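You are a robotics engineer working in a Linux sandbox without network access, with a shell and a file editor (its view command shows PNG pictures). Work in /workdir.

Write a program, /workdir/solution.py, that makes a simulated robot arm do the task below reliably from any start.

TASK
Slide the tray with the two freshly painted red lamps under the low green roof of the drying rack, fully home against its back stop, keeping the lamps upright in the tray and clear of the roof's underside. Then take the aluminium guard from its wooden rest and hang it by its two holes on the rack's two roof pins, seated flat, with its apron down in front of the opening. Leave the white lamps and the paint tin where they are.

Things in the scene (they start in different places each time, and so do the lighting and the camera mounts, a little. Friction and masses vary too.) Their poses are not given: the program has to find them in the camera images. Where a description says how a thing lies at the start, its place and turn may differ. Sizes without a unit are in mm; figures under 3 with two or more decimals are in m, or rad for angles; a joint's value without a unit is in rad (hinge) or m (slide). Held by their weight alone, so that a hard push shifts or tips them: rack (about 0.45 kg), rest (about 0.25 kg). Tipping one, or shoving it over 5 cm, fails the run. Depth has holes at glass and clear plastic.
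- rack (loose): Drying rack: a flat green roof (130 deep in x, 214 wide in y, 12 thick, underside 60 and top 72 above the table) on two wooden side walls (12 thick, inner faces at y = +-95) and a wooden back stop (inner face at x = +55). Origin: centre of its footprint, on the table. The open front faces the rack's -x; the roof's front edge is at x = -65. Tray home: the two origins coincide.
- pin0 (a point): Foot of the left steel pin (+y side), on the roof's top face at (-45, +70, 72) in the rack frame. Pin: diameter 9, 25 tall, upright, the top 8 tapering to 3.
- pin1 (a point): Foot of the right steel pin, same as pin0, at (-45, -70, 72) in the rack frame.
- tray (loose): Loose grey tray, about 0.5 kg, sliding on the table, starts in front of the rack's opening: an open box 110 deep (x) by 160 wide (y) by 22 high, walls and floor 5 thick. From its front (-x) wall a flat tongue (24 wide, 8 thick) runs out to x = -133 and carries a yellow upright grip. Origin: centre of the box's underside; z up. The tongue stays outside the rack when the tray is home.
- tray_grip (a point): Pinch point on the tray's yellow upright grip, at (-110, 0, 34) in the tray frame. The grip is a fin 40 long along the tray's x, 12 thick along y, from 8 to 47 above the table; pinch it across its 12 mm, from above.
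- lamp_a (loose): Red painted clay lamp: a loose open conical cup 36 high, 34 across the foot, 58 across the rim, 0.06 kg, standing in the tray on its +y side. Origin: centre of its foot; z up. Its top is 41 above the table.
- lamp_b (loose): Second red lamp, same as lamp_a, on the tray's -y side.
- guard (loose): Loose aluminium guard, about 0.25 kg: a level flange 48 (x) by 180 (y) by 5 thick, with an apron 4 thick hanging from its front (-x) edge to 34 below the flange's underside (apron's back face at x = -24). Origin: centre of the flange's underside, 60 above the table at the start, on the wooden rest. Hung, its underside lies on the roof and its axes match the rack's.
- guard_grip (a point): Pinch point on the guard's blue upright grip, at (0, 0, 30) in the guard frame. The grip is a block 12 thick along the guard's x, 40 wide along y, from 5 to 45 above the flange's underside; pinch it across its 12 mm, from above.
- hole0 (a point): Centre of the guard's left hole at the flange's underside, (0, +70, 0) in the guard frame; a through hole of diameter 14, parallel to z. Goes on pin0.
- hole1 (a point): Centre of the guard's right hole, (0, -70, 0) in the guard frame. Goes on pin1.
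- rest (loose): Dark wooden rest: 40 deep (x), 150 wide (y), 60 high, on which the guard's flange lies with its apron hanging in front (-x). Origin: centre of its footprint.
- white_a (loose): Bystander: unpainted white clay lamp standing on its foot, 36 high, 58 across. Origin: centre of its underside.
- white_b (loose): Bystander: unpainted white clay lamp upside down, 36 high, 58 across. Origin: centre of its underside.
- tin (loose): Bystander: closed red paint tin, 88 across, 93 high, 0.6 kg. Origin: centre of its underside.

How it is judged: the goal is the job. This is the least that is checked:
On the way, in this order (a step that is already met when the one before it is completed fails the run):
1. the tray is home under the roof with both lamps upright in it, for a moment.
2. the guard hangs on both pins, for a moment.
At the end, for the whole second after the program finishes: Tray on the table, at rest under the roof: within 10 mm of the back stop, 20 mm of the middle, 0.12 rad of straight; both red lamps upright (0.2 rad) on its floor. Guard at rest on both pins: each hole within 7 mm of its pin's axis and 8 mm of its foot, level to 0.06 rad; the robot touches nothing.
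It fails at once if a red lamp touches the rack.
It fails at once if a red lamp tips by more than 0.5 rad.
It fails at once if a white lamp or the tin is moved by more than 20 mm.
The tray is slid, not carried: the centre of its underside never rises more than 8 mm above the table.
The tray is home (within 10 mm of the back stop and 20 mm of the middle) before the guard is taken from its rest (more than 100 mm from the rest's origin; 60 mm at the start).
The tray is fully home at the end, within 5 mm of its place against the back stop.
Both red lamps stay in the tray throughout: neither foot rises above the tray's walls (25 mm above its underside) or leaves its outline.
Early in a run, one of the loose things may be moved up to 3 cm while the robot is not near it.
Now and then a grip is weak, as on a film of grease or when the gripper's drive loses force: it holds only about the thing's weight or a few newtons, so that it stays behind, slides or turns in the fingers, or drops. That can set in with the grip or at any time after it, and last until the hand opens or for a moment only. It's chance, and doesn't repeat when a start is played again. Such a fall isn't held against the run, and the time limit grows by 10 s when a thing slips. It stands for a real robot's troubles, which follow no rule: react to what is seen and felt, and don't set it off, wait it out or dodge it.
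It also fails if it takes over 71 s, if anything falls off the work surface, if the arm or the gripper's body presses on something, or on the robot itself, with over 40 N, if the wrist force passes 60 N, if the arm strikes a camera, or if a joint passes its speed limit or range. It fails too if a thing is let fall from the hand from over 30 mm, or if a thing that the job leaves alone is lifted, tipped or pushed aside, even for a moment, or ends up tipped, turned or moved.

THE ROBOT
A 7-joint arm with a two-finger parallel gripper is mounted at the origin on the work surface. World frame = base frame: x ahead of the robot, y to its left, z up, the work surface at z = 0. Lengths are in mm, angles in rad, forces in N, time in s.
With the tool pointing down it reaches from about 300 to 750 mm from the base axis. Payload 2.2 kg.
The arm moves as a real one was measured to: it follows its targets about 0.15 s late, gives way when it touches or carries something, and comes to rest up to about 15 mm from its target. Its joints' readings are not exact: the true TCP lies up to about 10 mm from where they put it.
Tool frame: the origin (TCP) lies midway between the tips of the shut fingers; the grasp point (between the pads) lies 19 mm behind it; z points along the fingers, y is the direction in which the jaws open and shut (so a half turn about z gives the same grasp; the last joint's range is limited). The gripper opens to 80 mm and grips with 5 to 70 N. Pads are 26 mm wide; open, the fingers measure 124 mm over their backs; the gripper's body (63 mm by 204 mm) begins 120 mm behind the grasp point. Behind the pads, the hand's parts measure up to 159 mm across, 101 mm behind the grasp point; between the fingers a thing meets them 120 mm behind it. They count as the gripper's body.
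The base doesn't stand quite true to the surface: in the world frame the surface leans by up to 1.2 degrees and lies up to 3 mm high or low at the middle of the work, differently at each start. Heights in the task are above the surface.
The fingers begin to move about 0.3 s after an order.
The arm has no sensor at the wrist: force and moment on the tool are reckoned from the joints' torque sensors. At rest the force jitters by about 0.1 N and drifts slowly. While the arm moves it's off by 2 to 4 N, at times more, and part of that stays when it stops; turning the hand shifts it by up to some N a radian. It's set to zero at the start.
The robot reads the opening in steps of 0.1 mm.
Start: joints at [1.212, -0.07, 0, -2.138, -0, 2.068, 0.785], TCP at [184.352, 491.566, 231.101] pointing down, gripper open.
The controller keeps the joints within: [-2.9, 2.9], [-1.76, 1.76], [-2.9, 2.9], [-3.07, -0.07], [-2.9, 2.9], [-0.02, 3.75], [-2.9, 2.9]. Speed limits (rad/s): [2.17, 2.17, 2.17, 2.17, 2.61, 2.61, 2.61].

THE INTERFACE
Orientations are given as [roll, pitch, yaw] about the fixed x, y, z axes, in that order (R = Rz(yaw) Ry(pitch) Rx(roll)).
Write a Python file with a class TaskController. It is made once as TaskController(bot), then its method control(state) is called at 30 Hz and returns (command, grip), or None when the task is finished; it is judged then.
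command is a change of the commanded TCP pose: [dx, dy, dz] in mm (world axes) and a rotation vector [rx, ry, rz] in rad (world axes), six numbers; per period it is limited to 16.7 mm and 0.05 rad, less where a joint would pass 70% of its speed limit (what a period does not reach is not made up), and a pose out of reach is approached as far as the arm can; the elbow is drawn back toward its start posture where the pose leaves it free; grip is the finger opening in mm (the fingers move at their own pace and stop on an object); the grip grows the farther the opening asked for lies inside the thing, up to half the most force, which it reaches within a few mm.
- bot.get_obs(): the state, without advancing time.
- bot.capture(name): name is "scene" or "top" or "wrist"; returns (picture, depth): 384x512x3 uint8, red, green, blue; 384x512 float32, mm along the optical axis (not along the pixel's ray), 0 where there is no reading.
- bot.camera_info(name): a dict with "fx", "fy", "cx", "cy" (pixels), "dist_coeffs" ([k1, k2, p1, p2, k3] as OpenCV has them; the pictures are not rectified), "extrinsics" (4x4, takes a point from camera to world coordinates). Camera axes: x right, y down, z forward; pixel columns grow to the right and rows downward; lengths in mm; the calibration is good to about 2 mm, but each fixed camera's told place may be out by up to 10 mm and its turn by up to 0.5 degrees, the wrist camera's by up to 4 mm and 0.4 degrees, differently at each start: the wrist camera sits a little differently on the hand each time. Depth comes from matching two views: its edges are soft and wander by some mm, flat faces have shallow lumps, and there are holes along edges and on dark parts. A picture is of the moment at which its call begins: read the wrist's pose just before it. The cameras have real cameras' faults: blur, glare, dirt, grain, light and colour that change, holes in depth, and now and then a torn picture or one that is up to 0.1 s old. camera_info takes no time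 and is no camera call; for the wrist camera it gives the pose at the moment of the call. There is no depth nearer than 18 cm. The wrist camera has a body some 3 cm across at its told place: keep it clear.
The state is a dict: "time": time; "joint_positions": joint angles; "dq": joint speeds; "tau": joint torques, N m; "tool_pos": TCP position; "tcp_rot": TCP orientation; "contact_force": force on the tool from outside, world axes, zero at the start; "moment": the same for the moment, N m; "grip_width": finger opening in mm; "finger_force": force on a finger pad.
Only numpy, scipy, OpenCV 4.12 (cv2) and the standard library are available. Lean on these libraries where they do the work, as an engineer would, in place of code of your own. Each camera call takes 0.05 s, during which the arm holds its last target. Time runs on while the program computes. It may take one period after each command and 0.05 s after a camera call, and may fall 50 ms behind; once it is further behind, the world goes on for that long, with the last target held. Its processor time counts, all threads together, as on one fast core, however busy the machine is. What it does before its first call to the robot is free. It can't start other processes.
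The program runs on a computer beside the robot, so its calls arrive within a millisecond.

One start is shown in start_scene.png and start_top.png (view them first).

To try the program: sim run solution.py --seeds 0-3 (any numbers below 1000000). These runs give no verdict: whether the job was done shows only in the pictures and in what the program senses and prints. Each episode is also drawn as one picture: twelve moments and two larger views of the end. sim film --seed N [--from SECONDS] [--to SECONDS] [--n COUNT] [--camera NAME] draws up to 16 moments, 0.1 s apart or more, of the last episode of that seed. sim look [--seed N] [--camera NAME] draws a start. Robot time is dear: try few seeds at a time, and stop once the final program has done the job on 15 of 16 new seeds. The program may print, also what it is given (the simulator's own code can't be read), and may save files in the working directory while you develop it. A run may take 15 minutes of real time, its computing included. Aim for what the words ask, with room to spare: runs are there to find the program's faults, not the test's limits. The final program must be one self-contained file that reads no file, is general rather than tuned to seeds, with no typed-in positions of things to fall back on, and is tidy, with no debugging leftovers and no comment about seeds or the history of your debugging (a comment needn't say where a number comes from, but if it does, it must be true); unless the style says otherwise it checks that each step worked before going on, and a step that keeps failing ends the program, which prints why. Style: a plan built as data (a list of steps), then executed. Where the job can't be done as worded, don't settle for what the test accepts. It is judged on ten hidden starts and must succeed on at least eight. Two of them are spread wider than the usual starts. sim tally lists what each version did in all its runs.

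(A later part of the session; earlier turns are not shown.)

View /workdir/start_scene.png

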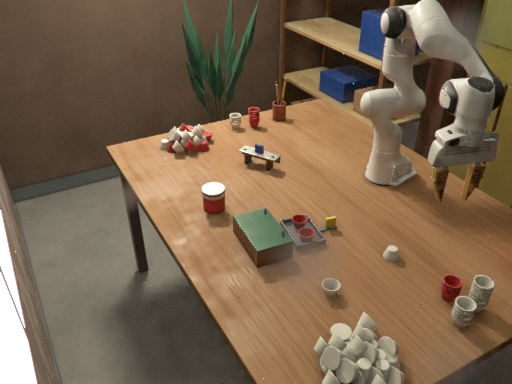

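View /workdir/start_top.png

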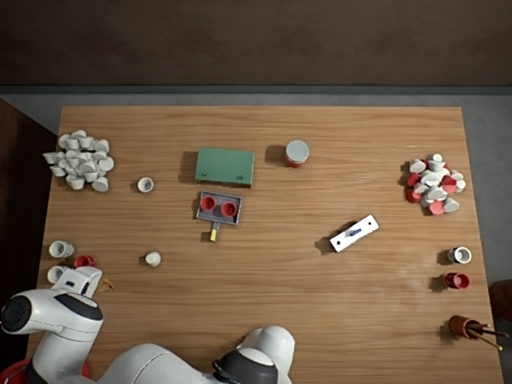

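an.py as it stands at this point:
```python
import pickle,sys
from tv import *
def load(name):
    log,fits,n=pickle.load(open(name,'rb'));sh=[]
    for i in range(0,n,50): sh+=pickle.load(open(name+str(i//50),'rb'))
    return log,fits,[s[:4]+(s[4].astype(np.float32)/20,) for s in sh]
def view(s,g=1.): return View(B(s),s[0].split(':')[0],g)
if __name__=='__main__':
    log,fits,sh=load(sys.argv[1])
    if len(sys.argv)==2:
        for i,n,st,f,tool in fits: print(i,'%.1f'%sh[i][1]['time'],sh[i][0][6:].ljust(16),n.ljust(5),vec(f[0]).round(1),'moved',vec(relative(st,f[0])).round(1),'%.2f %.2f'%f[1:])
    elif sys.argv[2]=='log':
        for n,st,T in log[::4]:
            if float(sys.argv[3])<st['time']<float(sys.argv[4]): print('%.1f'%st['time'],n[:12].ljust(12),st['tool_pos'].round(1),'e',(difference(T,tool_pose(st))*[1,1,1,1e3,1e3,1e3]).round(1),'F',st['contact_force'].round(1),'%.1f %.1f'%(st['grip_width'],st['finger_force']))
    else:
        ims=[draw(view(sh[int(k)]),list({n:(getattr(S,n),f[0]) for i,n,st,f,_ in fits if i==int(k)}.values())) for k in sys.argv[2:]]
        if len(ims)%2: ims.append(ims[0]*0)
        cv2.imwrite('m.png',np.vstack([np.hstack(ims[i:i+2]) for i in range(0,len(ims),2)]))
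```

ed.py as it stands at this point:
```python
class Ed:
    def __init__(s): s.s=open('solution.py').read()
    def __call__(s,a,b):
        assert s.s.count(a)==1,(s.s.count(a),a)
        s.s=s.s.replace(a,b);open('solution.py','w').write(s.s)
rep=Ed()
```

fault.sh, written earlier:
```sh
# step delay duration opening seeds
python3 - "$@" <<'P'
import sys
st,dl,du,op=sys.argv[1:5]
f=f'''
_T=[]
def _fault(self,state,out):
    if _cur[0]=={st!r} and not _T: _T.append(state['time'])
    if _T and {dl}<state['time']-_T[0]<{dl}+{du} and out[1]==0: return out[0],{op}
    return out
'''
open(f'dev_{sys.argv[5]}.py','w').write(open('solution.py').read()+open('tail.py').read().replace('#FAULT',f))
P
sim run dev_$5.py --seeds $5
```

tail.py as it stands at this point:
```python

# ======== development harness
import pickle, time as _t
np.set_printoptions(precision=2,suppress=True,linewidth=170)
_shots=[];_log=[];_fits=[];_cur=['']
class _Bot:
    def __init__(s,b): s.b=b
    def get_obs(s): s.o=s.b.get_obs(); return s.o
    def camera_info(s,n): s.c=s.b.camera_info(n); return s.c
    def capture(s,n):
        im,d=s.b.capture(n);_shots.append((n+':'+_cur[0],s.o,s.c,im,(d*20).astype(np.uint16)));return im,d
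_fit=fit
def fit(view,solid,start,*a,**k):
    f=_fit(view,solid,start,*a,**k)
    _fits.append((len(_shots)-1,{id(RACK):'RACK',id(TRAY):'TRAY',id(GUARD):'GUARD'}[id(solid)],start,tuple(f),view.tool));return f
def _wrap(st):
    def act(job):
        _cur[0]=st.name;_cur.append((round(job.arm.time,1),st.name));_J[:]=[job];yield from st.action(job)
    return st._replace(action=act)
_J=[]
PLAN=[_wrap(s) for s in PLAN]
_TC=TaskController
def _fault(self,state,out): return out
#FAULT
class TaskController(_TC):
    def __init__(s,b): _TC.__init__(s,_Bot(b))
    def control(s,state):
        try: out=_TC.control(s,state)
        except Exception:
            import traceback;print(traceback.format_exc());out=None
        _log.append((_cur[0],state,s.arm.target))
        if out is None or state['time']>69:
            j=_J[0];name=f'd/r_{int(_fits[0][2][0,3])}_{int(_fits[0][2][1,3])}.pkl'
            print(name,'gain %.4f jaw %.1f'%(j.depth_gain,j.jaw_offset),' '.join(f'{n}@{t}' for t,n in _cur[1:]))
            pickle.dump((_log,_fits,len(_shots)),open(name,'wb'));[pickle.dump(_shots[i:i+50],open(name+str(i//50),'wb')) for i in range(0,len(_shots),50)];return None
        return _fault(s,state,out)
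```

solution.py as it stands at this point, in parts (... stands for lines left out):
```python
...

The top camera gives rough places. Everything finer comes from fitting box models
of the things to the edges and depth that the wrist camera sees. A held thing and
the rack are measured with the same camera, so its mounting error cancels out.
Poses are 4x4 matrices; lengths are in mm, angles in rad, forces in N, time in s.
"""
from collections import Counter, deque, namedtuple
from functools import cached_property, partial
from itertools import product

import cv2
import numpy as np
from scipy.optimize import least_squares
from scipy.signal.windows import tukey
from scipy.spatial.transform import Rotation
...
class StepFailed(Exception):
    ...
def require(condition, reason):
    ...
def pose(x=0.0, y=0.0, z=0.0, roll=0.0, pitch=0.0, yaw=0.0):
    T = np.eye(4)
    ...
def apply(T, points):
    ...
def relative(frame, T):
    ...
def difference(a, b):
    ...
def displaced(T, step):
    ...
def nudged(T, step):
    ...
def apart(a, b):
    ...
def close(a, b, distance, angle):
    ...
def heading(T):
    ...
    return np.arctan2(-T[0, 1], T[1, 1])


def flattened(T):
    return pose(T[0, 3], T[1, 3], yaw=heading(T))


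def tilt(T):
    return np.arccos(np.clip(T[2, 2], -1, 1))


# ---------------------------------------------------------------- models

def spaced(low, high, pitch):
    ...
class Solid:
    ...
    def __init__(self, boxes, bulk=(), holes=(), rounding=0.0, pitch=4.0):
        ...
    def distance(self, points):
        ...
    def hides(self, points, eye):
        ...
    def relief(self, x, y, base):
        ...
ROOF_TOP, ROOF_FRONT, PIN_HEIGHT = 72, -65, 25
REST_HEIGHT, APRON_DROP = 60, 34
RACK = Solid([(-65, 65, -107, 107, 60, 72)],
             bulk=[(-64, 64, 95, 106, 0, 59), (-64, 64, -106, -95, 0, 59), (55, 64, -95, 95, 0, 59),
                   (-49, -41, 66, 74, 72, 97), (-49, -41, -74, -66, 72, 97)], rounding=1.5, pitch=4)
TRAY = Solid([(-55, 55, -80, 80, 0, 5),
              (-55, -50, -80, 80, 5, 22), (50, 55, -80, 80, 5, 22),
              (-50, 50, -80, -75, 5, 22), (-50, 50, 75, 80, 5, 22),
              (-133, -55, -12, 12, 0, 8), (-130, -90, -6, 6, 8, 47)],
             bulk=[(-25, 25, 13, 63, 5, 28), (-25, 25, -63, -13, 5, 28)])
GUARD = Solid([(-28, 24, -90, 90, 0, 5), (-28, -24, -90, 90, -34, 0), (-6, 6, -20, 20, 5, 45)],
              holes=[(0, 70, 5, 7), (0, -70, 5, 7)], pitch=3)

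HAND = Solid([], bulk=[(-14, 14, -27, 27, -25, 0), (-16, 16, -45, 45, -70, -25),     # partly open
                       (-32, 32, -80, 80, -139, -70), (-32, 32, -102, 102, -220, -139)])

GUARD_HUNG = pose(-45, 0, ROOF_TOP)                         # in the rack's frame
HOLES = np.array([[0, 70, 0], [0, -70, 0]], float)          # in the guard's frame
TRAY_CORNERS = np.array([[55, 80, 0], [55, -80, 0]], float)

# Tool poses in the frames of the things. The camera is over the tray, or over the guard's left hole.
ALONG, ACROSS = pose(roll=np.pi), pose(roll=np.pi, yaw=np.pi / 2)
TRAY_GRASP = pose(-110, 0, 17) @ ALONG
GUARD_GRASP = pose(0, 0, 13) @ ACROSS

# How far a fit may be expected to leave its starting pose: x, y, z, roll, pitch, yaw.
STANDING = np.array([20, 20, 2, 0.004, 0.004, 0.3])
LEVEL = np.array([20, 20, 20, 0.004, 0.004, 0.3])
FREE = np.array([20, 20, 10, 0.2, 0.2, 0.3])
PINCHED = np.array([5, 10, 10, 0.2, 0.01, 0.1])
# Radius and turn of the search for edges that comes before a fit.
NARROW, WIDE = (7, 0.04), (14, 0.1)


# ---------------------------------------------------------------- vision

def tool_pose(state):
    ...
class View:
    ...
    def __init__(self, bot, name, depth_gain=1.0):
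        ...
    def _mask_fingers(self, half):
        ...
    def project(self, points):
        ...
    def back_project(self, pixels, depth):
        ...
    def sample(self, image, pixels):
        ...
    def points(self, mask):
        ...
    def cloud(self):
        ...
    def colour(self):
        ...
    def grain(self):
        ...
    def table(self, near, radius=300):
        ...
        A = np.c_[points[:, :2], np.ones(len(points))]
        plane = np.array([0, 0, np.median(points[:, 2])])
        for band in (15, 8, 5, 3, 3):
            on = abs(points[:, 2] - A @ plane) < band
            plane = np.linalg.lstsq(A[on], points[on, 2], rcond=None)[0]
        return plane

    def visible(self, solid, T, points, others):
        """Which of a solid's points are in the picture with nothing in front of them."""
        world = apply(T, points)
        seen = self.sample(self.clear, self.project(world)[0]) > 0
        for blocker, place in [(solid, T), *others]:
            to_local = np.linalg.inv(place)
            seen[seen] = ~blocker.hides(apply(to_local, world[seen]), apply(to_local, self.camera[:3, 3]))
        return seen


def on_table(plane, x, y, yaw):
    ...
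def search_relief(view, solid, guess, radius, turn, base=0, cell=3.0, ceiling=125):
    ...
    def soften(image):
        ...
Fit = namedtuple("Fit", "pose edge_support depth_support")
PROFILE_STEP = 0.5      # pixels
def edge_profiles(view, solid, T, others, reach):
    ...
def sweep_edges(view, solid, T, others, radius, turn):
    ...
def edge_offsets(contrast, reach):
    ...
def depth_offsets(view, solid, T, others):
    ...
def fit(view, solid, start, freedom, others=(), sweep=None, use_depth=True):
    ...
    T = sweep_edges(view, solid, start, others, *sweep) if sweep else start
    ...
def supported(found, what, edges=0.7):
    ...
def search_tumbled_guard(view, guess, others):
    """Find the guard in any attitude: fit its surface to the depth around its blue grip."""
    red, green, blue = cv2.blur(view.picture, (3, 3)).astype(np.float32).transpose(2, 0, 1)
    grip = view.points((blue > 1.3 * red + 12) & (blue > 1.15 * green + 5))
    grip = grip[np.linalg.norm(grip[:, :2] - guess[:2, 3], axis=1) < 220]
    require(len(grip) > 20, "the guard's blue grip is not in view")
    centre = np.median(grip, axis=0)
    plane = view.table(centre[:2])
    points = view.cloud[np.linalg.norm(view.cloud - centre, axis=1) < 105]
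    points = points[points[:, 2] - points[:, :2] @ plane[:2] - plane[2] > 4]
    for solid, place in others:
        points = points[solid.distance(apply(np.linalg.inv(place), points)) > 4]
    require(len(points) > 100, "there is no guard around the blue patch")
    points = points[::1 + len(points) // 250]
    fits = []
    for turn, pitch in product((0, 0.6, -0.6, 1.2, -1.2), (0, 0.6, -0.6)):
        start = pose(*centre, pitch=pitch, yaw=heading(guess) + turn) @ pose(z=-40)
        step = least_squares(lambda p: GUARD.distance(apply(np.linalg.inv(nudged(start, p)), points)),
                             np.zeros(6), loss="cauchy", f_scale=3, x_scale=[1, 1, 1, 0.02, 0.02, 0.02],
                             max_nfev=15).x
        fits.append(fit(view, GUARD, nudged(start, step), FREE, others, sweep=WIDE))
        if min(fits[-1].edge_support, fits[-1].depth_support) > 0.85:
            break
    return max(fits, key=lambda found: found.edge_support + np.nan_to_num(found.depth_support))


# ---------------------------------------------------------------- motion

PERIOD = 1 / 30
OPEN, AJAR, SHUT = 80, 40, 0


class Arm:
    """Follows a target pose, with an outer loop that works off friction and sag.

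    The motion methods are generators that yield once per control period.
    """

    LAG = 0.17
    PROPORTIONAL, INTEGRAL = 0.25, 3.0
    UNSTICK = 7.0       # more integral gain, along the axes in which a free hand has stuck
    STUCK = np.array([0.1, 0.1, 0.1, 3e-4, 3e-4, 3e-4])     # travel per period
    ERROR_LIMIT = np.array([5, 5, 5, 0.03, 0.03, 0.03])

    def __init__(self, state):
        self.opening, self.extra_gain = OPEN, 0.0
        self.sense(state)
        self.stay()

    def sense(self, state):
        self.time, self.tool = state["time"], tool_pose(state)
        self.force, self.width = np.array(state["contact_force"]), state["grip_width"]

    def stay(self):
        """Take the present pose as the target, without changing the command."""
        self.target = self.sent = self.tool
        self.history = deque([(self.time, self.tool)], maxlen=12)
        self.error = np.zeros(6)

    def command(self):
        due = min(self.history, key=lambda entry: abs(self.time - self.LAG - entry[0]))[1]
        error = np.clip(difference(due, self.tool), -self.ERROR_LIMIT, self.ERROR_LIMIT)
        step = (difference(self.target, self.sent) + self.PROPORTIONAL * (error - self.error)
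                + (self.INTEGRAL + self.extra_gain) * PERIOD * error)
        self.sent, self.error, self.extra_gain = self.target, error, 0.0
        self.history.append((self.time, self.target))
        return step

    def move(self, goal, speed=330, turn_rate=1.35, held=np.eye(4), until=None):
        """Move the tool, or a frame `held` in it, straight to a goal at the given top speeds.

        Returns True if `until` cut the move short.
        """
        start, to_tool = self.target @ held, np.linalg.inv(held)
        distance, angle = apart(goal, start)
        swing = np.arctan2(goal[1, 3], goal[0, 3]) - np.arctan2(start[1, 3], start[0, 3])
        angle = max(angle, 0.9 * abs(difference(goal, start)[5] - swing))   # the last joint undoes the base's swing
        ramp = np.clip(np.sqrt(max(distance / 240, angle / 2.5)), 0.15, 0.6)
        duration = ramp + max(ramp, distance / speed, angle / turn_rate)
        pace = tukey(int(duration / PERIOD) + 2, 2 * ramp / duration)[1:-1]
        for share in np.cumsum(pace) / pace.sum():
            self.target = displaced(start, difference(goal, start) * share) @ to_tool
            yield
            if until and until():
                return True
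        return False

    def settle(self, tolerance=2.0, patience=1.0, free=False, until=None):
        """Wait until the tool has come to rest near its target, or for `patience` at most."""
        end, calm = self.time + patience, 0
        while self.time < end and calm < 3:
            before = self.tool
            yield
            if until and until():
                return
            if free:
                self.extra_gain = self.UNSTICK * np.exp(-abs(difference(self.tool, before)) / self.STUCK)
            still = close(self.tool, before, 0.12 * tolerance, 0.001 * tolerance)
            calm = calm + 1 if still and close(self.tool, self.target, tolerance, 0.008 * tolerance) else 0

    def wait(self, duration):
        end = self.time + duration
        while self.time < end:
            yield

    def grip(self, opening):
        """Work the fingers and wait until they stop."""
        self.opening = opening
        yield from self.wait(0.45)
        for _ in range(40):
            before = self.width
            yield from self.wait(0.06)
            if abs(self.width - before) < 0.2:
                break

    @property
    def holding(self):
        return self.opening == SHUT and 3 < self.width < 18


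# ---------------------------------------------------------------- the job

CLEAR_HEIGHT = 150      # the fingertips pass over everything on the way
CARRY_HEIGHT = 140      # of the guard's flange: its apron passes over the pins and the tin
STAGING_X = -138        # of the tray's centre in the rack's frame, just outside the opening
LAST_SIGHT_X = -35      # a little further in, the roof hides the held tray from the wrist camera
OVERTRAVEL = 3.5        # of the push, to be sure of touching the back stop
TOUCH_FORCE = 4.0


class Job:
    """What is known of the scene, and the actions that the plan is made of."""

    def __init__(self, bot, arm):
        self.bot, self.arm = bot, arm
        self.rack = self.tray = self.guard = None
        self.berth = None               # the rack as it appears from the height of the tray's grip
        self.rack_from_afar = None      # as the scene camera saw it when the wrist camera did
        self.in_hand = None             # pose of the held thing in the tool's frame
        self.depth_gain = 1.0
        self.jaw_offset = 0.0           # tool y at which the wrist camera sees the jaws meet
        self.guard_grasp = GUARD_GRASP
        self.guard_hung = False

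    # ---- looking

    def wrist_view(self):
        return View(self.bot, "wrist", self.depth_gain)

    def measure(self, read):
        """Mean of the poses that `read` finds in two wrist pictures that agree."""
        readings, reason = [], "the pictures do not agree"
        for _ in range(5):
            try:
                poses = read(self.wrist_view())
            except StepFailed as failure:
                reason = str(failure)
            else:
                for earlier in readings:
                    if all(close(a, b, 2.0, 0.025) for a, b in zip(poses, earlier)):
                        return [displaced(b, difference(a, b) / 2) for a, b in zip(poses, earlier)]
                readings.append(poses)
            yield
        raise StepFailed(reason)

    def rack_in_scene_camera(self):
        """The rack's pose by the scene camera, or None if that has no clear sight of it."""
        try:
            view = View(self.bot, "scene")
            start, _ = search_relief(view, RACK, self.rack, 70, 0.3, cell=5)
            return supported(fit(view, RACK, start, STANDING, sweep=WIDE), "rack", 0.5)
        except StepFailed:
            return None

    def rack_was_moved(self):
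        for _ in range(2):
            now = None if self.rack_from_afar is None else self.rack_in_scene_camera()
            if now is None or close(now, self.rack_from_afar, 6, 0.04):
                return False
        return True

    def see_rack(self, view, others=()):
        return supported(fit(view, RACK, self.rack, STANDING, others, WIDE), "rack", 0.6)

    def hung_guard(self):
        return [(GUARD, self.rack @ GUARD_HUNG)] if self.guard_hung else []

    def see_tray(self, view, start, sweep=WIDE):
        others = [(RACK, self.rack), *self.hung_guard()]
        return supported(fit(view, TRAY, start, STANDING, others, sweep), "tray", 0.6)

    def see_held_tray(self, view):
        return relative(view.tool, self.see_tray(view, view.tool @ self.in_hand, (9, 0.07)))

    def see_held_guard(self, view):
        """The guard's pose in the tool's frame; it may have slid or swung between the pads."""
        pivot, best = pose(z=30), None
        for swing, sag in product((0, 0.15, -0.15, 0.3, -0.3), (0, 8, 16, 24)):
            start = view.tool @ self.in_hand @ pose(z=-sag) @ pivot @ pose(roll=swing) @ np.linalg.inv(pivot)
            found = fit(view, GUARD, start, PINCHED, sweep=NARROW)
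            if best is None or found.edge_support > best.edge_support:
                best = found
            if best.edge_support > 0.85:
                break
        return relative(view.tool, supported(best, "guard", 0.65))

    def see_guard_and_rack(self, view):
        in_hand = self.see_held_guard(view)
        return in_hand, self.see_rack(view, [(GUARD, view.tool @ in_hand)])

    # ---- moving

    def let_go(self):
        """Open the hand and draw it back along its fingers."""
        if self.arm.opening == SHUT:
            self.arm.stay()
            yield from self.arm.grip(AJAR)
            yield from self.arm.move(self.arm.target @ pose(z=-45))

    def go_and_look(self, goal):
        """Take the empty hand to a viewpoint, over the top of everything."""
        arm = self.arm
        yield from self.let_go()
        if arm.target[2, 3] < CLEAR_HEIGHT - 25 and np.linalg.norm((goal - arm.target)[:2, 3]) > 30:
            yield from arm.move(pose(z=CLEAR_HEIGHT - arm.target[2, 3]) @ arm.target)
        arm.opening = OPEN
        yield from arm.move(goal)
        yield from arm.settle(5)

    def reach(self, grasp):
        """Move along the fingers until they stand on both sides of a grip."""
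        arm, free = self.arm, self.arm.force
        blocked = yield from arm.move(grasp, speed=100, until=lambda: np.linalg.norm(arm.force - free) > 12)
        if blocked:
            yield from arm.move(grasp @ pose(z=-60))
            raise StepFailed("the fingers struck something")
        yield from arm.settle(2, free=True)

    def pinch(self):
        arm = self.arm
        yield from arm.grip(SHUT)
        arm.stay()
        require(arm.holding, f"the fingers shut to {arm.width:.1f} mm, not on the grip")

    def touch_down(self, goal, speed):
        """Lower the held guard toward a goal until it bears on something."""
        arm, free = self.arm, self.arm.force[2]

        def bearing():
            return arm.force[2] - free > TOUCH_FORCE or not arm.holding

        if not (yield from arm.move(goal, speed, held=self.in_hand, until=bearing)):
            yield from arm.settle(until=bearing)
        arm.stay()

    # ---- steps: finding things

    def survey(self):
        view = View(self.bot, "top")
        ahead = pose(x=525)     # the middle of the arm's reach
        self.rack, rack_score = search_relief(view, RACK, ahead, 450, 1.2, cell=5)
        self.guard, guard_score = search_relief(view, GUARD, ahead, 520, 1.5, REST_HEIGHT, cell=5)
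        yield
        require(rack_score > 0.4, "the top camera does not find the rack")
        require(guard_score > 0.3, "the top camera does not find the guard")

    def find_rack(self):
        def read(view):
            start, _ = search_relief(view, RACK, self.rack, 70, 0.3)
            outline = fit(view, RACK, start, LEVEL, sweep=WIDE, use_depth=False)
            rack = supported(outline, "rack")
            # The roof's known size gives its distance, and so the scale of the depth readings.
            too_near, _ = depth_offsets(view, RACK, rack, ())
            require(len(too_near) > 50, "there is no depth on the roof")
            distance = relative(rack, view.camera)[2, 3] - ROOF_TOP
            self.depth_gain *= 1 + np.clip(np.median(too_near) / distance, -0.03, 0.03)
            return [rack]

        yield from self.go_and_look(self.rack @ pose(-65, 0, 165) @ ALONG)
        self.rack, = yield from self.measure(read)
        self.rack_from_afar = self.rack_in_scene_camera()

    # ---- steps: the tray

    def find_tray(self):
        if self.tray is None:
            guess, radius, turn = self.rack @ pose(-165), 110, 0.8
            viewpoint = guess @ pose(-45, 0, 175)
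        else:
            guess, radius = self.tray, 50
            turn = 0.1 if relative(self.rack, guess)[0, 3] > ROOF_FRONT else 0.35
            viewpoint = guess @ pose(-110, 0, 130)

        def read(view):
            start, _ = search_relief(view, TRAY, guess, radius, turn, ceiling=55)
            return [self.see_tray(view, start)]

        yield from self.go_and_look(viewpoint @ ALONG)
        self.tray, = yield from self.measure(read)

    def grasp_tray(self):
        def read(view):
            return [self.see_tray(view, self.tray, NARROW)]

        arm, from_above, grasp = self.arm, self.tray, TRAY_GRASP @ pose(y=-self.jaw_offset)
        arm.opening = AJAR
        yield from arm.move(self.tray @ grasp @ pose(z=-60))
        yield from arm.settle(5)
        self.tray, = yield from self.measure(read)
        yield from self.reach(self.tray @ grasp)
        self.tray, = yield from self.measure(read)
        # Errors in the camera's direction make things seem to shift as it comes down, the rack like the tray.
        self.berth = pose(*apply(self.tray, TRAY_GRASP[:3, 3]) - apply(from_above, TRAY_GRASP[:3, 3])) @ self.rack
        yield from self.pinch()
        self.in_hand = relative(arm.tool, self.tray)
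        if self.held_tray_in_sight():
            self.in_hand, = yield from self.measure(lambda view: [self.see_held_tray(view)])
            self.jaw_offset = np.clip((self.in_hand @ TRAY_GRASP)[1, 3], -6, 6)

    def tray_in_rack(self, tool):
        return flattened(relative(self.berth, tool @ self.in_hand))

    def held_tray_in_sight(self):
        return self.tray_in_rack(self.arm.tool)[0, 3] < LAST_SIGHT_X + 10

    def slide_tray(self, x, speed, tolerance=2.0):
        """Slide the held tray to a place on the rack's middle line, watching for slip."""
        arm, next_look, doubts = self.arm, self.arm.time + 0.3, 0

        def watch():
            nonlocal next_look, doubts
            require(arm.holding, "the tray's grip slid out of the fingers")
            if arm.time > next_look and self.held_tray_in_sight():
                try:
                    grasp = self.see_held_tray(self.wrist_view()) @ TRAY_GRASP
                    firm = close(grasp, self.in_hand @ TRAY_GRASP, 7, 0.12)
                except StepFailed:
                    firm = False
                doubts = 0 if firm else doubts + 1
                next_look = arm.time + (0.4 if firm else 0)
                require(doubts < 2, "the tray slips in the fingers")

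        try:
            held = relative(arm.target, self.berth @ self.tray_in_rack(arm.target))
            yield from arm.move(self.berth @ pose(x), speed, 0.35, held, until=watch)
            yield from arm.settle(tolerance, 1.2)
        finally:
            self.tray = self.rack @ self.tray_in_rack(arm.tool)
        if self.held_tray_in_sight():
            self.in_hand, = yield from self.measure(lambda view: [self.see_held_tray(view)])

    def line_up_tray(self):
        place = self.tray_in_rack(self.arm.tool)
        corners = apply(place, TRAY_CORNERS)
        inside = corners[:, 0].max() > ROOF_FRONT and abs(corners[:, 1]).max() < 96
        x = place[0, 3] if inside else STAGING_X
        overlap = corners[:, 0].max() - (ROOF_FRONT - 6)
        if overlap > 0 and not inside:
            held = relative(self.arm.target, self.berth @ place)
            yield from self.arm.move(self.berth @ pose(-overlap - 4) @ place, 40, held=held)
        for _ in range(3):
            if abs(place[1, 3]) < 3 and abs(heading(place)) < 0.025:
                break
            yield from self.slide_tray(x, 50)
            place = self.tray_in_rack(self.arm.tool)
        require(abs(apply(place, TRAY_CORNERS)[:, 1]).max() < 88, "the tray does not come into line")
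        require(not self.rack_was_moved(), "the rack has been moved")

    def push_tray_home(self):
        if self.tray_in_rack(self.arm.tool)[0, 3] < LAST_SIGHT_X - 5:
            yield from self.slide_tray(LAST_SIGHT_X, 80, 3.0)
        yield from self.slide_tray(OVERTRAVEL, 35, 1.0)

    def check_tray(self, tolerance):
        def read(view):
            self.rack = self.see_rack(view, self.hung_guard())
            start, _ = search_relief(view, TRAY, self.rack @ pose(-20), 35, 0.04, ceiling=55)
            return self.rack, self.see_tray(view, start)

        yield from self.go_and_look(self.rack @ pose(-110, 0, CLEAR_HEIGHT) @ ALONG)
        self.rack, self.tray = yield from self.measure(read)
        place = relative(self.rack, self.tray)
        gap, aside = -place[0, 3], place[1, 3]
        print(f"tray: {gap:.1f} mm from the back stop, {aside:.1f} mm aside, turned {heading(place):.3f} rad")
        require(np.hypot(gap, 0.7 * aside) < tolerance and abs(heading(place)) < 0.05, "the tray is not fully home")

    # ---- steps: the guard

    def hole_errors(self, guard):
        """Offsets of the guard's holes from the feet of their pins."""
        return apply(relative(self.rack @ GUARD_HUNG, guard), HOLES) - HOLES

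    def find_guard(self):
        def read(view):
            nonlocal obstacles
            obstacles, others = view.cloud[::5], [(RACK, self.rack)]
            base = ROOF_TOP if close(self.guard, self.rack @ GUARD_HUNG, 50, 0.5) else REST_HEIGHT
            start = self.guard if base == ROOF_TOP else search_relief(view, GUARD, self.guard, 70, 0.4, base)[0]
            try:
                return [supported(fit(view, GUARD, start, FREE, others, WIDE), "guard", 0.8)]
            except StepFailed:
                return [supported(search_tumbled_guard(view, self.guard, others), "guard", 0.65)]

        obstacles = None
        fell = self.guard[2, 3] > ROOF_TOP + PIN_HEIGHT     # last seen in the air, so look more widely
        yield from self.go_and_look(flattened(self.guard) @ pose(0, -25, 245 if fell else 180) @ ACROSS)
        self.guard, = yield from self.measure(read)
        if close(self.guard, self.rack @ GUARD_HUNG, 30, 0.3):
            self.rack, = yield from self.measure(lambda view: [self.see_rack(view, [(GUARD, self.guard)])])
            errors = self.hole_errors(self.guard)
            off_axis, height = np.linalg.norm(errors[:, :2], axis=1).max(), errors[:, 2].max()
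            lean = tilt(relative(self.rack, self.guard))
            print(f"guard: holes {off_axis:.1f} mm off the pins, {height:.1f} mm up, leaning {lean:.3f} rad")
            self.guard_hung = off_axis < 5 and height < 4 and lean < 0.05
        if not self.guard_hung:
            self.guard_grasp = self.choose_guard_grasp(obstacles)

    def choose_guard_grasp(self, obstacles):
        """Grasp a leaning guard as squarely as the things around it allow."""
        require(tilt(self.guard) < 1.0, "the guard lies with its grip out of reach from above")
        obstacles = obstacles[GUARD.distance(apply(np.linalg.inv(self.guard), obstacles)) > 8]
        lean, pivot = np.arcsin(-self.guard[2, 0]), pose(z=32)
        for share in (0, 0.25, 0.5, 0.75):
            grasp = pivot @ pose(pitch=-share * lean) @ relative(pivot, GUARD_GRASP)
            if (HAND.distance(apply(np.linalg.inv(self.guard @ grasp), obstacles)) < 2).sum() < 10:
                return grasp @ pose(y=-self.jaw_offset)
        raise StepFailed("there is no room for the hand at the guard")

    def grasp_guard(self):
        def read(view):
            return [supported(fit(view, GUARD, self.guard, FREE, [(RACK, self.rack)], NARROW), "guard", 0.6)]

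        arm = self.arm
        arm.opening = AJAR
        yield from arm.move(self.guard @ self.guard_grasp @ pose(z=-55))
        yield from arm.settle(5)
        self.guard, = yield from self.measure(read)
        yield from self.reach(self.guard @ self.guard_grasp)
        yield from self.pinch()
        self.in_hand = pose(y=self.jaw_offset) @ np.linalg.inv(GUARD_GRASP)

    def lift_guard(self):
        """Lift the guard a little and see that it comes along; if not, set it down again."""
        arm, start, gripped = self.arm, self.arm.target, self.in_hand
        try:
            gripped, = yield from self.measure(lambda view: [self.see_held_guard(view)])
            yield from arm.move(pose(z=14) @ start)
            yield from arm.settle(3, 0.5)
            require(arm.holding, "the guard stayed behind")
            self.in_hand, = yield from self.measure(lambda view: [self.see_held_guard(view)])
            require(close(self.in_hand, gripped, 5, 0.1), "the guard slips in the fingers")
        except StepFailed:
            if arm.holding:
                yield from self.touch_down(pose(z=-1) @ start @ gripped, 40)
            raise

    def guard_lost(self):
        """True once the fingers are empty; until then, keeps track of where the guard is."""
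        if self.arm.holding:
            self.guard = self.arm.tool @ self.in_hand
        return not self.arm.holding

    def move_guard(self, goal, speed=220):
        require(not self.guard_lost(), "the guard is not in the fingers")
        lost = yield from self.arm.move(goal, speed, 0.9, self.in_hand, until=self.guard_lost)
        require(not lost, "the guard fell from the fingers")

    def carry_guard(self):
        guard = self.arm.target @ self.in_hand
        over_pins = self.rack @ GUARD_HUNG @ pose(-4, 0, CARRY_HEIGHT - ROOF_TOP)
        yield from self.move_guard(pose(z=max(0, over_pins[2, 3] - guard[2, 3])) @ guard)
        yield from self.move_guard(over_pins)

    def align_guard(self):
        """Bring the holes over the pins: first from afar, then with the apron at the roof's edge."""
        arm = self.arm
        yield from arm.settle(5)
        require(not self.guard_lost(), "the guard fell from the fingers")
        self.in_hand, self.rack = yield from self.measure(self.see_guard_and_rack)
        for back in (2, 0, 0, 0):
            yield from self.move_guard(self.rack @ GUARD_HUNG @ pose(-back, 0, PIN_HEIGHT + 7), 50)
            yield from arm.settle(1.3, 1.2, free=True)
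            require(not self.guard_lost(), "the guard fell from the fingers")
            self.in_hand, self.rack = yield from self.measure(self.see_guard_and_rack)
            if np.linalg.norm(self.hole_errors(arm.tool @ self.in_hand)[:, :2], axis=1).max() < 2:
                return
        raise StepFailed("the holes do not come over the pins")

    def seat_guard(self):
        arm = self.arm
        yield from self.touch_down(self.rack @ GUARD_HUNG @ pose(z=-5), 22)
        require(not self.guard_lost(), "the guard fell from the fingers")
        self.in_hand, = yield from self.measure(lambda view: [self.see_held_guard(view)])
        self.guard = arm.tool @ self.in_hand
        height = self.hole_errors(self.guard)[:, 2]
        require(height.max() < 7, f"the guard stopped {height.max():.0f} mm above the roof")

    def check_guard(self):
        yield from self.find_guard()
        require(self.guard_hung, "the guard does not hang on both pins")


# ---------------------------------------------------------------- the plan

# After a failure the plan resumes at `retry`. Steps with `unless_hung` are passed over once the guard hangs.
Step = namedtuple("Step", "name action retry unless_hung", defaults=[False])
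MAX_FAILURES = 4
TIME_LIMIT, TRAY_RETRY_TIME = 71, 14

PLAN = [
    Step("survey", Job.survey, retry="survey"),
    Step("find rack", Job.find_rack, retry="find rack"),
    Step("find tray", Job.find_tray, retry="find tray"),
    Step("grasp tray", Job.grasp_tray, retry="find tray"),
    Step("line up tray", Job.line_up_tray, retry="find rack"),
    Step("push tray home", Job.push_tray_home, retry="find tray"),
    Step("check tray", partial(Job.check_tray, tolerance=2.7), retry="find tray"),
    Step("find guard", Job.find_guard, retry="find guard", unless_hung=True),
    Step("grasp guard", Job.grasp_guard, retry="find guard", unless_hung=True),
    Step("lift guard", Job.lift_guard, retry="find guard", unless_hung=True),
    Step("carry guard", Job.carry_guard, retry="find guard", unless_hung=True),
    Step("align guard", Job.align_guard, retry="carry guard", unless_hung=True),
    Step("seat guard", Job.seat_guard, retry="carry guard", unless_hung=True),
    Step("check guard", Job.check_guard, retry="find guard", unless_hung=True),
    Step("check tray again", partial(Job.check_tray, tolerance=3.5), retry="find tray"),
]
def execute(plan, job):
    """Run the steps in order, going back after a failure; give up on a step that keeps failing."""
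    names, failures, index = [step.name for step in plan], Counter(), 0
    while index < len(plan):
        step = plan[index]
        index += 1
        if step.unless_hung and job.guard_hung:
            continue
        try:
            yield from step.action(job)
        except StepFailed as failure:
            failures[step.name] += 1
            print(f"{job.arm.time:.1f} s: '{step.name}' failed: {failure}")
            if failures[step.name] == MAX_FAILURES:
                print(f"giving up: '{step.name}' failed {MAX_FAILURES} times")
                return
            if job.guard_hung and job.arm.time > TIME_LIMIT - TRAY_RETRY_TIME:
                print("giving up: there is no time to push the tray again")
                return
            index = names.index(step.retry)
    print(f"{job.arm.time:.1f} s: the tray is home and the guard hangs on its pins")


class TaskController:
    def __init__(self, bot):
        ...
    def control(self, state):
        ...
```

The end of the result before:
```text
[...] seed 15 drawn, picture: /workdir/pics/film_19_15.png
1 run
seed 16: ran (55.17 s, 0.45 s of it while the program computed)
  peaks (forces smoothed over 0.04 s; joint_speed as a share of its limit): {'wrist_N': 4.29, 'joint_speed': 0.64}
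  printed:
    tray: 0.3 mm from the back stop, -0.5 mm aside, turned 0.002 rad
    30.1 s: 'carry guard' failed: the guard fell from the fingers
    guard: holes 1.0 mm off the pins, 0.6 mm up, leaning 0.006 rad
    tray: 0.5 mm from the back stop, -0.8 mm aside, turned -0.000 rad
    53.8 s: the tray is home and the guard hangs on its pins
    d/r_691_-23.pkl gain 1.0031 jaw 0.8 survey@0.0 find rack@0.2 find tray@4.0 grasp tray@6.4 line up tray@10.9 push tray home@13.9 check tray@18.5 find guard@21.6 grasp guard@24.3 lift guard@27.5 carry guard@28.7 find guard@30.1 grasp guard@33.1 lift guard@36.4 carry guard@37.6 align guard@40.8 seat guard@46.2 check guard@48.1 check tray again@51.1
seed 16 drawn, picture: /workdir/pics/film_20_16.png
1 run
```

```bash
cd /workdir; cat > sh.py <<'E'
from an import *
ims=[]
for f in sys.argv[1:]:
    log,fits,sh=load(f'd/r_{f}.pkl')
    k=[i for i,s in enumerate(sh) if 'find guard' in s[0]][2]
    ims.append(np.hstack([sh[k][3],sh[min(k+5,len(sh)-1)][3],sh[-1][3]])[...,::-1])
cv2.imwrite('m.png',np.vstack(ims))
E
python3 sh.py 642_165 716_89 686_224; sim film --seed 13 --from 29.6 --to 31.2 --n 12 --camera scene
```

View /workdir/m.png

```text
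picture: /workdir/pics/part_1_13.png
```

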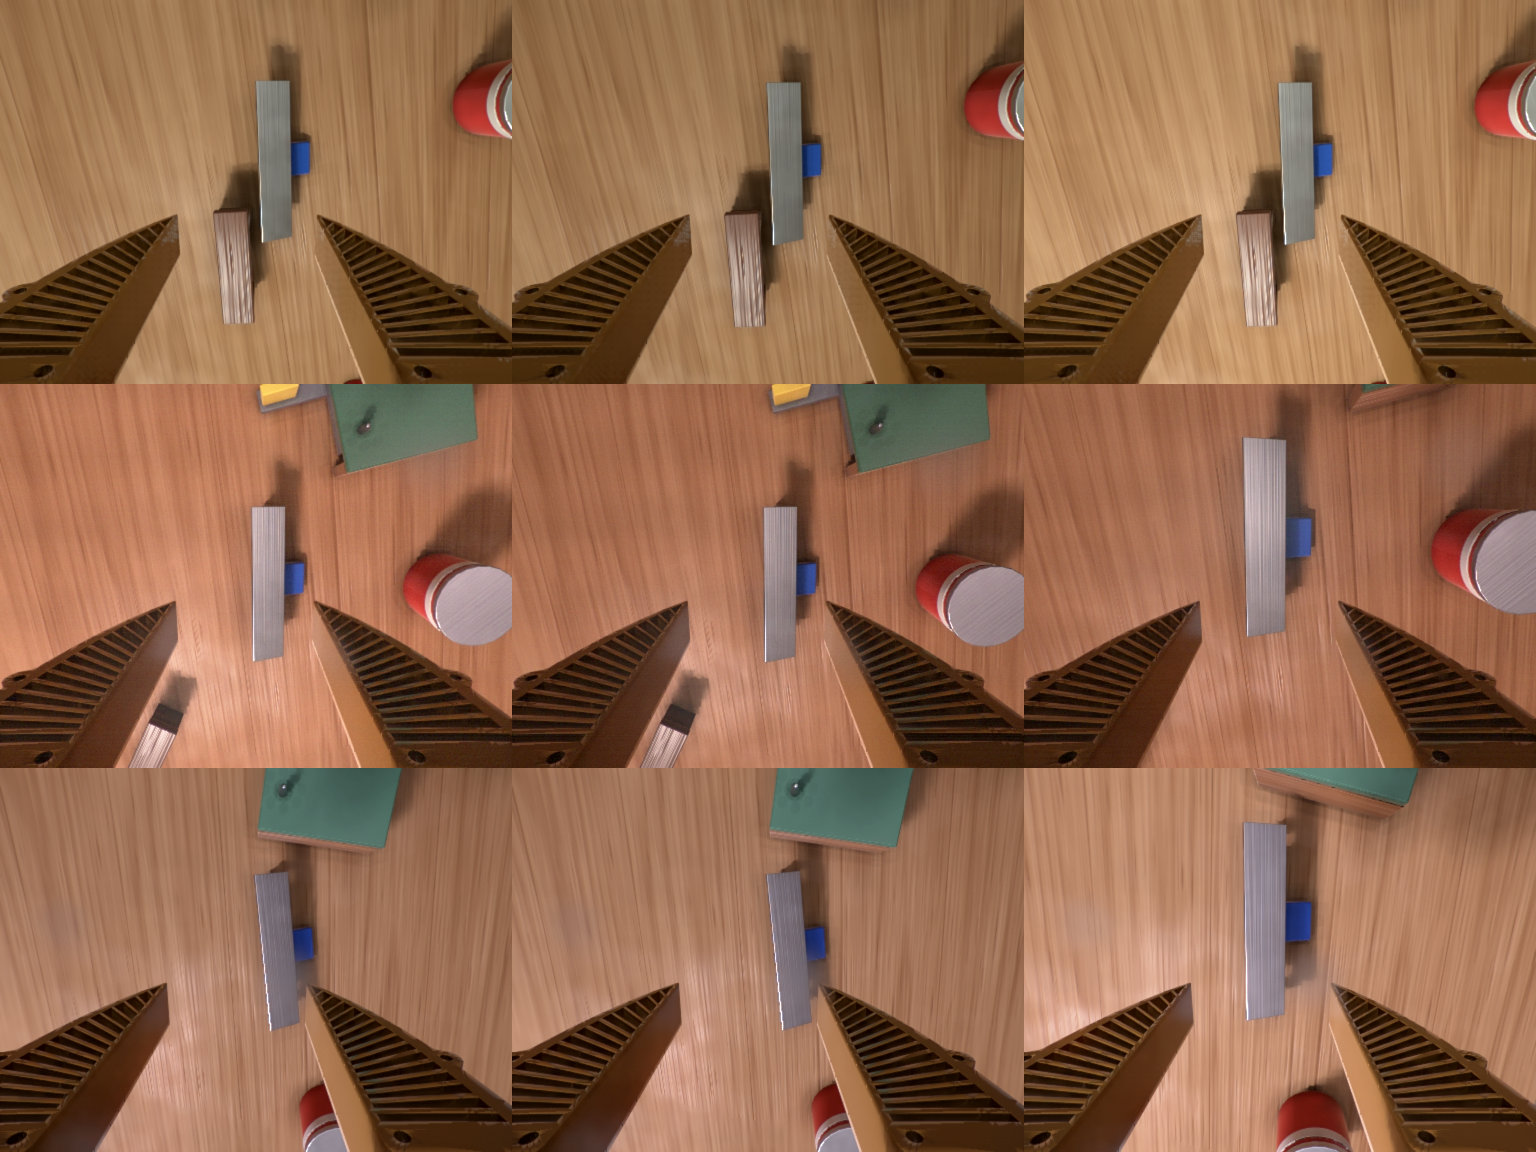

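```bash
cd /workdir; python3 - <<'E'
from ed import rep
s=rep.s
rep("""HAND = Solid([], bulk=[(-14, 14, -27, 27, -25, 0), (-16, 16, -45, 45, -70, -25),     # partly open
                       (-32, 32, -80, 80, -139, -70), (-32, 32, -102, 102, -220, -139)])""",
"""HAND = Solid([], bulk=[(-13, 13, -42, 42, -30, 0), (-14, 14, -58, 58, -105, -30),
                       (-32, 32, -80, 80, -139, -105), (-32, 32, -102, 102, -220, -139)])""")
rep("""HOLES =""","""# Pitches at which a fallen guard comes to rest: on its back, on its apron's edge, level, on its face.
GUARD_RESTING_PITCHES = (2.0, 0.62, 0.0, -np.pi / 2, -2.08)
GRIP_THICKNESS, GRIP_WIDTH = 12, 40
HOLES =""")
rep("PINCHED = np.array([5, 10, 10, 0.2, 0.01, 0.1])","PINCHED = np.array([10, 10, 10, 0.01, 0.01, 0.1])")
rep('''def tilt(T):''','''def pitch_of(T):
    """Turn of a frame about its own y axis, from level."""
    return np.arctan2(-T[2, 0], T[2, 2])


def tilt(T):''')
rep('''    def visible(self''','''    def above_table(self, near, clearance):
        """The points that stand at least so high above the table around a place."""
        a, b, c = self.table(near)
        return self.cloud[self.cloud @ [-a, -b, 1] - c > clearance]

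    def visible(self''')
rep("""    plane = view.table(centre[:2])
    points = view.cloud[np.linalg.norm(view.cloud - centre, axis=1) < 105]
    points = points[points[:, 2] - points[:, :2] @ plane[:2] - plane[2] > 4]
""","""    points = view.above_table(centre[:2], 4)
    points = points[np.linalg.norm(points - centre, axis=1) < 105]
""")
rep("product((0, 0.6, -0.6, 1.2, -1.2), (0, 0.6, -0.6)):","product((0, 0.6, -0.6, 1.2, -1.2), GUARD_RESTING_PITCHES):")
rep("@ pose(z=-40)\n","@ pose(z=-35)\n")
rep("depth_support) > 0.85:","depth_support) > 0.8:")
rep("OPEN, AJAR, SHUT = 80, 40, 0","OPEN, SHUT = 80, 0\nSLACK = 28      # by which the fingers open wider than a grip")
rep("        self.opening, self.extra_gain = OPEN, 0.0\n","        self.opening, self.extra_gain = OPEN, 0.0\n        self.span = GRIP_THICKNESS      # of what the fingers are to hold\n")
rep("3 < self.width < 18","-9 < self.width - self.span < 6")
rep("self.arm.grip(AJAR)","self.arm.grip(self.arm.span + SLACK)")
rep("""        arm.opening = AJAR
        yield from arm.move(self.tray""","""        arm.span, arm.opening = GRIP_THICKNESS, GRIP_THICKNESS + SLACK
        yield from arm.move(self.tray""")
rep("""        self.guard_grasp = GUARD_GRASP
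""","""        self.guard_grasp = None         # pose of the tool in the guard's frame
        self.surveyed = None            # points on the things that stood on the table at the start
        self.nearby = None              # points on the things around the guard
""")
rep("""        pivot, best = pose(z=30), None
""","""        pivot, axis, best = pose(z=30), self.in_hand[1, :3], None
        freedom = PINCHED + np.r_[0, 0, 0, 0.2 * axis ** 2]
""")
rep("""@ pivot @ pose(roll=swing) @ np.linalg.inv(pivot)
            found = fit(view, GUARD, start, PINCHED,""","""@ displaced(pivot, np.r_[0, 0, 0, swing * axis])
            found = fit(view, GUARD, start @ np.linalg.inv(pivot), freedom,""")
rep("""        yield
        require(rack_score""","""        self.surveyed = view.above_table(ahead[:2, 3], 22)
        yield
        require(rack_score""")
a=rep.s.index("    def find_guard(self):");b=rep.s.index("    def lift_guard(self):")
rep(rep.s[a:b],'''    def see_lying_guard(self, view):
        """Look for the guard where it was last seen, then level as on its rest, then in any attitude."""
        others = [(RACK, self.rack)]
        for search in (lambda: self.guard, lambda: search_relief(view, GUARD, self.guard, 70, 0.4, REST_HEIGHT)[0]):
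            with suppress(StepFailed):
                found = fit(view, GUARD, search(), FREE, others, WIDE)
                if found.edge_support > 0.8 and found.depth_support > 0.7:
                    return found.pose
        return supported(search_tumbled_guard(view, self.guard, others), "guard", 0.65)

    def find_guard(self):
        def read(view):
            self.guard = self.see_lying_guard(view)
            points = view.above_table(self.guard[:2, 3], 10)[::3]
            self.nearby = points[GUARD.distance(apply(np.linalg.inv(self.guard), points)) > 12]
            return [self.guard]

        fell = self.guard[2, 3] > ROOF_TOP + PIN_HEIGHT     # last seen in the air, so look more widely
        yield from self.go_and_look(flattened(self.guard) @ pose(0, -25, 230 if fell else 180) @ ACROSS)
        self.guard, = yield from self.measure(read)
        if close(self.guard, self.rack @ GUARD_HUNG, 30, 0.3):
            self.rack, = yield from self.measure(lambda view: [self.see_rack(view, [(GUARD, self.guard)])])
            errors = self.hole_errors(self.guard)
            off_axis, height = np.linalg.norm(errors[:, :2], axis=1).max(), errors[:, 2].max()
            lean = tilt(relative(self.rack, self.guard))
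            print(f"guard: holes {off_axis:.1f} mm off the pins, {height:.1f} mm up, leaning {lean:.3f} rad")
            self.guard_hung = off_axis < 5 and height < 4 and lean < 0.05

    def grasp_for_fallen_guard(self):
        """The deepest pinch across the grip's width that keeps the hand clear and within reach."""
        require(abs(self.guard[2, 1]) < 0.8, "the guard stands on its end")
        lean = pitch_of(self.guard)
        flange = GUARD.edges[GUARD.edges[:, 0, 2] <= 5, 0]
        obstacles = apply(np.linalg.inv(self.guard), self.nearby)
        to_table = relative(self.rack, self.guard)
        lowest = max(0, apply(to_table, GUARD.edges[:, 0])[:, 2].min() - 15)
        hand_pitches = (0.2, 0.0, -0.2) if lean > 0 else (max(lean, -0.6), -0.2, 0.0)
        for depth, hand_pitch, up in product(range(19, 4, -2), hand_pitches, (30, 33, 36)):
            grasp = pose(z=up, pitch=hand_pitch - lean) @ pose(z=-depth) @ ALONG
            to_tool = np.linalg.inv(grasp)
            tips = apply(to_table @ grasp, np.array(list(product((-13, 13), (-35, 35), [0]))))
            if (tips[:, 2].min() > lowest + 4 and HAND.distance(apply(to_tool, flange)).min() > 4
                    and (HAND.distance(apply(to_tool, obstacles)) < 3).sum() < 10):
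                return grasp
        raise StepFailed("there is no room for the hand at the guard")

    def grasp_guard(self):
        def read(view):
            return [supported(fit(view, GUARD, self.guard, FREE, [(RACK, self.rack)], NARROW), "guard", 0.55)]

        arm, level = self.arm, abs(pitch_of(self.guard)) < 0.25 and tilt(self.guard) < 0.6
        grasp = (GUARD_GRASP if level else self.grasp_for_fallen_guard()) @ pose(y=-self.jaw_offset)
        arm.span = GRIP_THICKNESS if level else GRIP_WIDTH
        arm.opening = arm.span + SLACK
        yield from arm.move(self.guard @ grasp @ pose(z=-55 if level else -85))
        yield from arm.settle(5)
        self.guard, = yield from self.measure(read)
        yield from self.reach(self.guard @ grasp)
        yield from self.pinch()
        self.in_hand = np.linalg.inv(grasp)

    def guard_overturned(self):
        """Whether the guard is held in such a way that the hand cannot bring it level."""
        return not self.guard_hung and tilt(ALONG @ self.in_hand) > 0.9

    def free_place(self):
        """The nearest place on the table, facing away from the robot, with room for the guard and the hand."""
        obstacles = np.vstack([self.surveyed, self.nearby])
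        places = [pose(yaw=bearing) @ pose(radius)
                  for bearing, radius in product(spaced(-0.8, 0.8, 0.05), range(440, 600, 25))]
        for place in sorted(places, key=lambda place: apart(place, self.guard)[0]):
            x, y, _ = apply(np.linalg.inv(place), obstacles).T
            if ((x > -100) & (x < 65) & (abs(y) < 115)).sum() < 10:
                return self.rack @ flattened(relative(self.rack, place))
        raise StepFailed("there is no free place to stand the guard up")

    def stand_guard_up(self):
        """Set an overturned guard down turned past its balance, so that it settles grip up; grasp it anew."""
        arm, held_pitch = self.arm, pitch_of(ALONG @ self.in_hand)
        attitude = pose(pitch=held_pitch - 0.65 * np.sign(held_pitch))
        goal = self.free_place() @ pose(z=-apply(attitude, GUARD.edges[:, 0])[:, 2].min()) @ attitude
        guard = arm.target @ self.in_hand
        over = pose(z=CARRY_HEIGHT - goal[2, 3]) @ goal
        yield from self.move_guard(pose(z=CARRY_HEIGHT - guard[2, 3]) @ guard)
        yield from self.move_guard(over)
        yield from self.move_guard(pose(z=15) @ goal)
        yield from self.touch_down(pose(z=-15) @ goal, 30)
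        self.guard = arm.tool @ self.in_hand
        yield from self.find_guard()
        require(tilt(self.guard) < 1.0, "the guard fell over again")
        yield from self.grasp_guard()

''')
rep("from functools","from contextlib import suppress\nfrom functools")
rep("""    # ---- steps: the guard
""","""    # ---- steps: the guard

    def guard_loose(self):
        return not self.guard_hung
""")
rep('''# After a failure the plan resumes at `retry`. Steps with `unless_hung` are passed over once the guard hangs.
Step = namedtuple("Step", "name action retry unless_hung", defaults=[False])''','''# After a failure the plan resumes at `retry`. A step with a `when` is passed over unless that holds.
Step = namedtuple("Step", "name action retry when", defaults=[None])''')
rep.s=rep.s.replace("unless_hung=True","when=Job.guard_loose")
rep("if step.unless_hung and job.guard_hung:","if step.when and not step.when(job):")
rep('''    Step("lift guard"''','''    Step("stand guard up", Job.stand_guard_up, retry="find guard", when=Job.guard_overturned),
    Step("lift guard"''')
E
cat > tt.py <<'E'
from an import *
ims=[]
for f in sys.argv[1:]:
    log,fits,sh=load(f'd/r_{f}.pkl')
    k=[i for i,s in enumerate(sh) if 'find guard' in s[0]][2]
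    j=Job(None,None);j.rack=[f[3][0] for f in fits if f[1]=='RACK'][-1];j.guard=[f[2] for f in fits if f[0]==k][0]
    j.guard=pose(z=80)@j.guard
    v=view(sh[k]);t=time.time();g=j.see_lying_guard(v);print(vec(g),pitch_of(g),time.time()-t,fit(v,GUARD,g,FREE)[1:]);j.guard=g
    ims.append(draw(v,[(GUARD,g)]))
    p=v.above_table(g[:2,3],10)[::3];j.nearby=p[GUARD.distance(apply(np.linalg.inv(g),p))>12]
    t=time.time();G=j.grasp_for_fallen_guard();print(' grasp',vec(G),'world',vec(relative(j.rack,g@G)),time.time()-t, pitch_of(ALONG@np.linalg.inv(G)))
    j.surveyed=view(sh[0]).above_table(np.array([525,0]),22);t=time.time();print(' free',vec(j.free_place()),len(j.surveyed),time.time()-t)
cv2.imwrite('m.png',np.hstack(ims))
E
OMP_NUM_THREADS=1 python3 tt.py 642_165 716_89 686_224
```

```text
[  497.78  -226.82    29.19 -3104.08  1141.32  3058.43] 2.0000076600496257 0.20933008193969727 (np.float64(0.8649789029535865), np.float64(1.0))
Traceback (most recent call last):
  File "/workdir/tt.py", line 11, in <module>
    t=time.time();G=j.grasp_for_fallen_guard();print(' grasp',vec(G),'world',vec(relative(j.rack,g@G)),time.time()-t, pitch_of(ALONG@np.linalg.inv(G)))
                    ~~~~~~~~~~~~~~~~~~~~~~~~^^
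  File "/workdir/solution.py", line 883, in grasp_for_fallen_guard
    raise StepFailed("there is no room for the hand at the guard")
solution.StepFailed: there is no room for the hand at the guard
```

```bash
cd /workdir; python3 - <<'E'
from ed import rep
rep("product(range(19, 4, -2), hand_pitches, (30, 33, 36))","product((19, 16, 13, 10, 7, 5, 4, 3, 2), hand_pitches, (29, 31, 33, 36))")
rep("tips[:, 2].min() > lowest + 4 and HAND.distance(apply(to_tool, flange)).min() > 4","tips[:, 2].min() > lowest + 3 and HAND.distance(apply(to_tool, flange)).min() > 3")
E
OMP_NUM_THREADS=1 python3 tt.py 642_165 716_89 686_224
```

```text
[  497.78  -226.82    29.19 -3104.08  1141.32  3058.43] 2.0000076600496257 0.22538328170776367 (np.float64(0.8649789029535865), np.float64(1.0))
 grasp [    1.95     0.      29.45    -0.   -1341.58  3141.59] world [ -75.47 -407.58    6.39 3129.39  216.23   -8.89] 0.005857944488525391 1.8000076600496255
 free [ 453.17 -103.71    6.96   -1.93  -16.55 -225.  ] 20508 0.030345678329467773
[  579.69  -143.6     30.06 -3088.79  1158.41  3072.31] 1.9826694793447628 0.12257909774780273 (np.float64(0.916), np.float64(1.0))
 grasp [    3.91     0.      29.84    -0.   -1358.92  3141.59] world [-144.2  -220.33    6.92 3132.48  234.64 -247.3 ] 0.0075762271881103516 1.7826694793447628
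 free [ 574.92 -131.53    6.36   -8.5   -35.77 -225.  ] 22124 0.017968416213989258
[  622.34    -7.36    29.12 -3129.04  1136.5  -3092.12] 2.005063414790249 0.1206810474395752 (np.float64(0.9029535864978903), np.float64(1.0))
 grasp [    3.89     0.      31.93    -0.   -1336.53  3141.59] world [   6.12 -237.77    6.51 3124.46  223.15  236.27] 0.005990743637084961 1.8050634147902491
 free [589.72 -14.8    4.18  12.87 -22.41 -25.  ] 23292 0.016620635986328125
```

```bash
cd /workdir; python3 - <<'E'
from ed import rep
rep("lowest = max(0, apply(to_table, GUARD.edges[:, 0])[:, 2].min() - 15)","lowest = apply(to_table, GUARD.edges[:, 0])[:, 2].min()")
E
sed -i "s/state\['time'\]>69/state['time']>69.5/" tail.py; rm d/r_*; bash fault.sh "carry guard" 1.4 0.3 13 13;  bash fault.sh "carry guard" 2.3 0.3 13 14
```

```text
seed 13: ran (70.94 s, 1.23 s of it while the program computed)
  peaks (forces smoothed over 0.04 s; joint_speed as a share of its limit): {'wrist_N': 10.71, 'joint_speed': 0.71}
  printed:
    tray: 0.5 mm from the back stop, -1.7 mm aside, turned -0.002 rad
    29.9 s: 'carry guard' failed: the guard fell from the fingers
    54.9 s: 'lift guard' failed: the guard is not clearly seen (edges 0.41, depth 0.29)
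    d/r_642_165.pkl gain 1.0025 jaw 3.6 survey@0.0 find rack@0.2 find tray@3.5 grasp tray@5.8 line up tray@10.4 push tray home@12.5 check tray@16.6 find guard@19.7 grasp guard@22.6 lift guard@26.6 carry guard@27.7 find guard@29.9 grasp guard@32.7 stand guard up@37.8 lift guard@53.6 find guard@54.9 grasp guard@60.6 lift guard@65.7 carry guard@66.9
seed 13 drawn, picture: /workdir/pics/film_21_13.png
1 run
seed 14: ran (70.92 s, 0.65 s of it while the program computed)
  peaks (forces smoothed over 0.04 s; joint_speed as a share of its limit): {'wrist_N': 6.62, 'joint_speed': 0.71}
  printed:
    tray: 0.5 mm from the back stop, -2.4 mm aside, turned -0.000 rad
    30.1 s: 'carry guard' failed: the guard fell from the fingers
    guard: holes 3.0 mm off the pins, 1.0 mm up, leaning 0.010 rad
    d/r_716_89.pkl gain 1.0027 jaw 2.2 survey@0.0 find rack@0.2 find tray@3.8 grasp tray@6.2 line up tray@10.8 push tray home@11.9 check tray@16.1 find guard@19.2 grasp guard@21.8 lift guard@25.9 carry guard@27.1 find guard@30.1 grasp guard@33.2 stand guard up@38.4 lift guard@54.1 carry guard@55.3 align guard@58.2 seat guard@62.7 check guard@64.7 check tray again@69.2
seed 14 drawn, picture: /workdir/pics/film_22_14.png
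1 run
```

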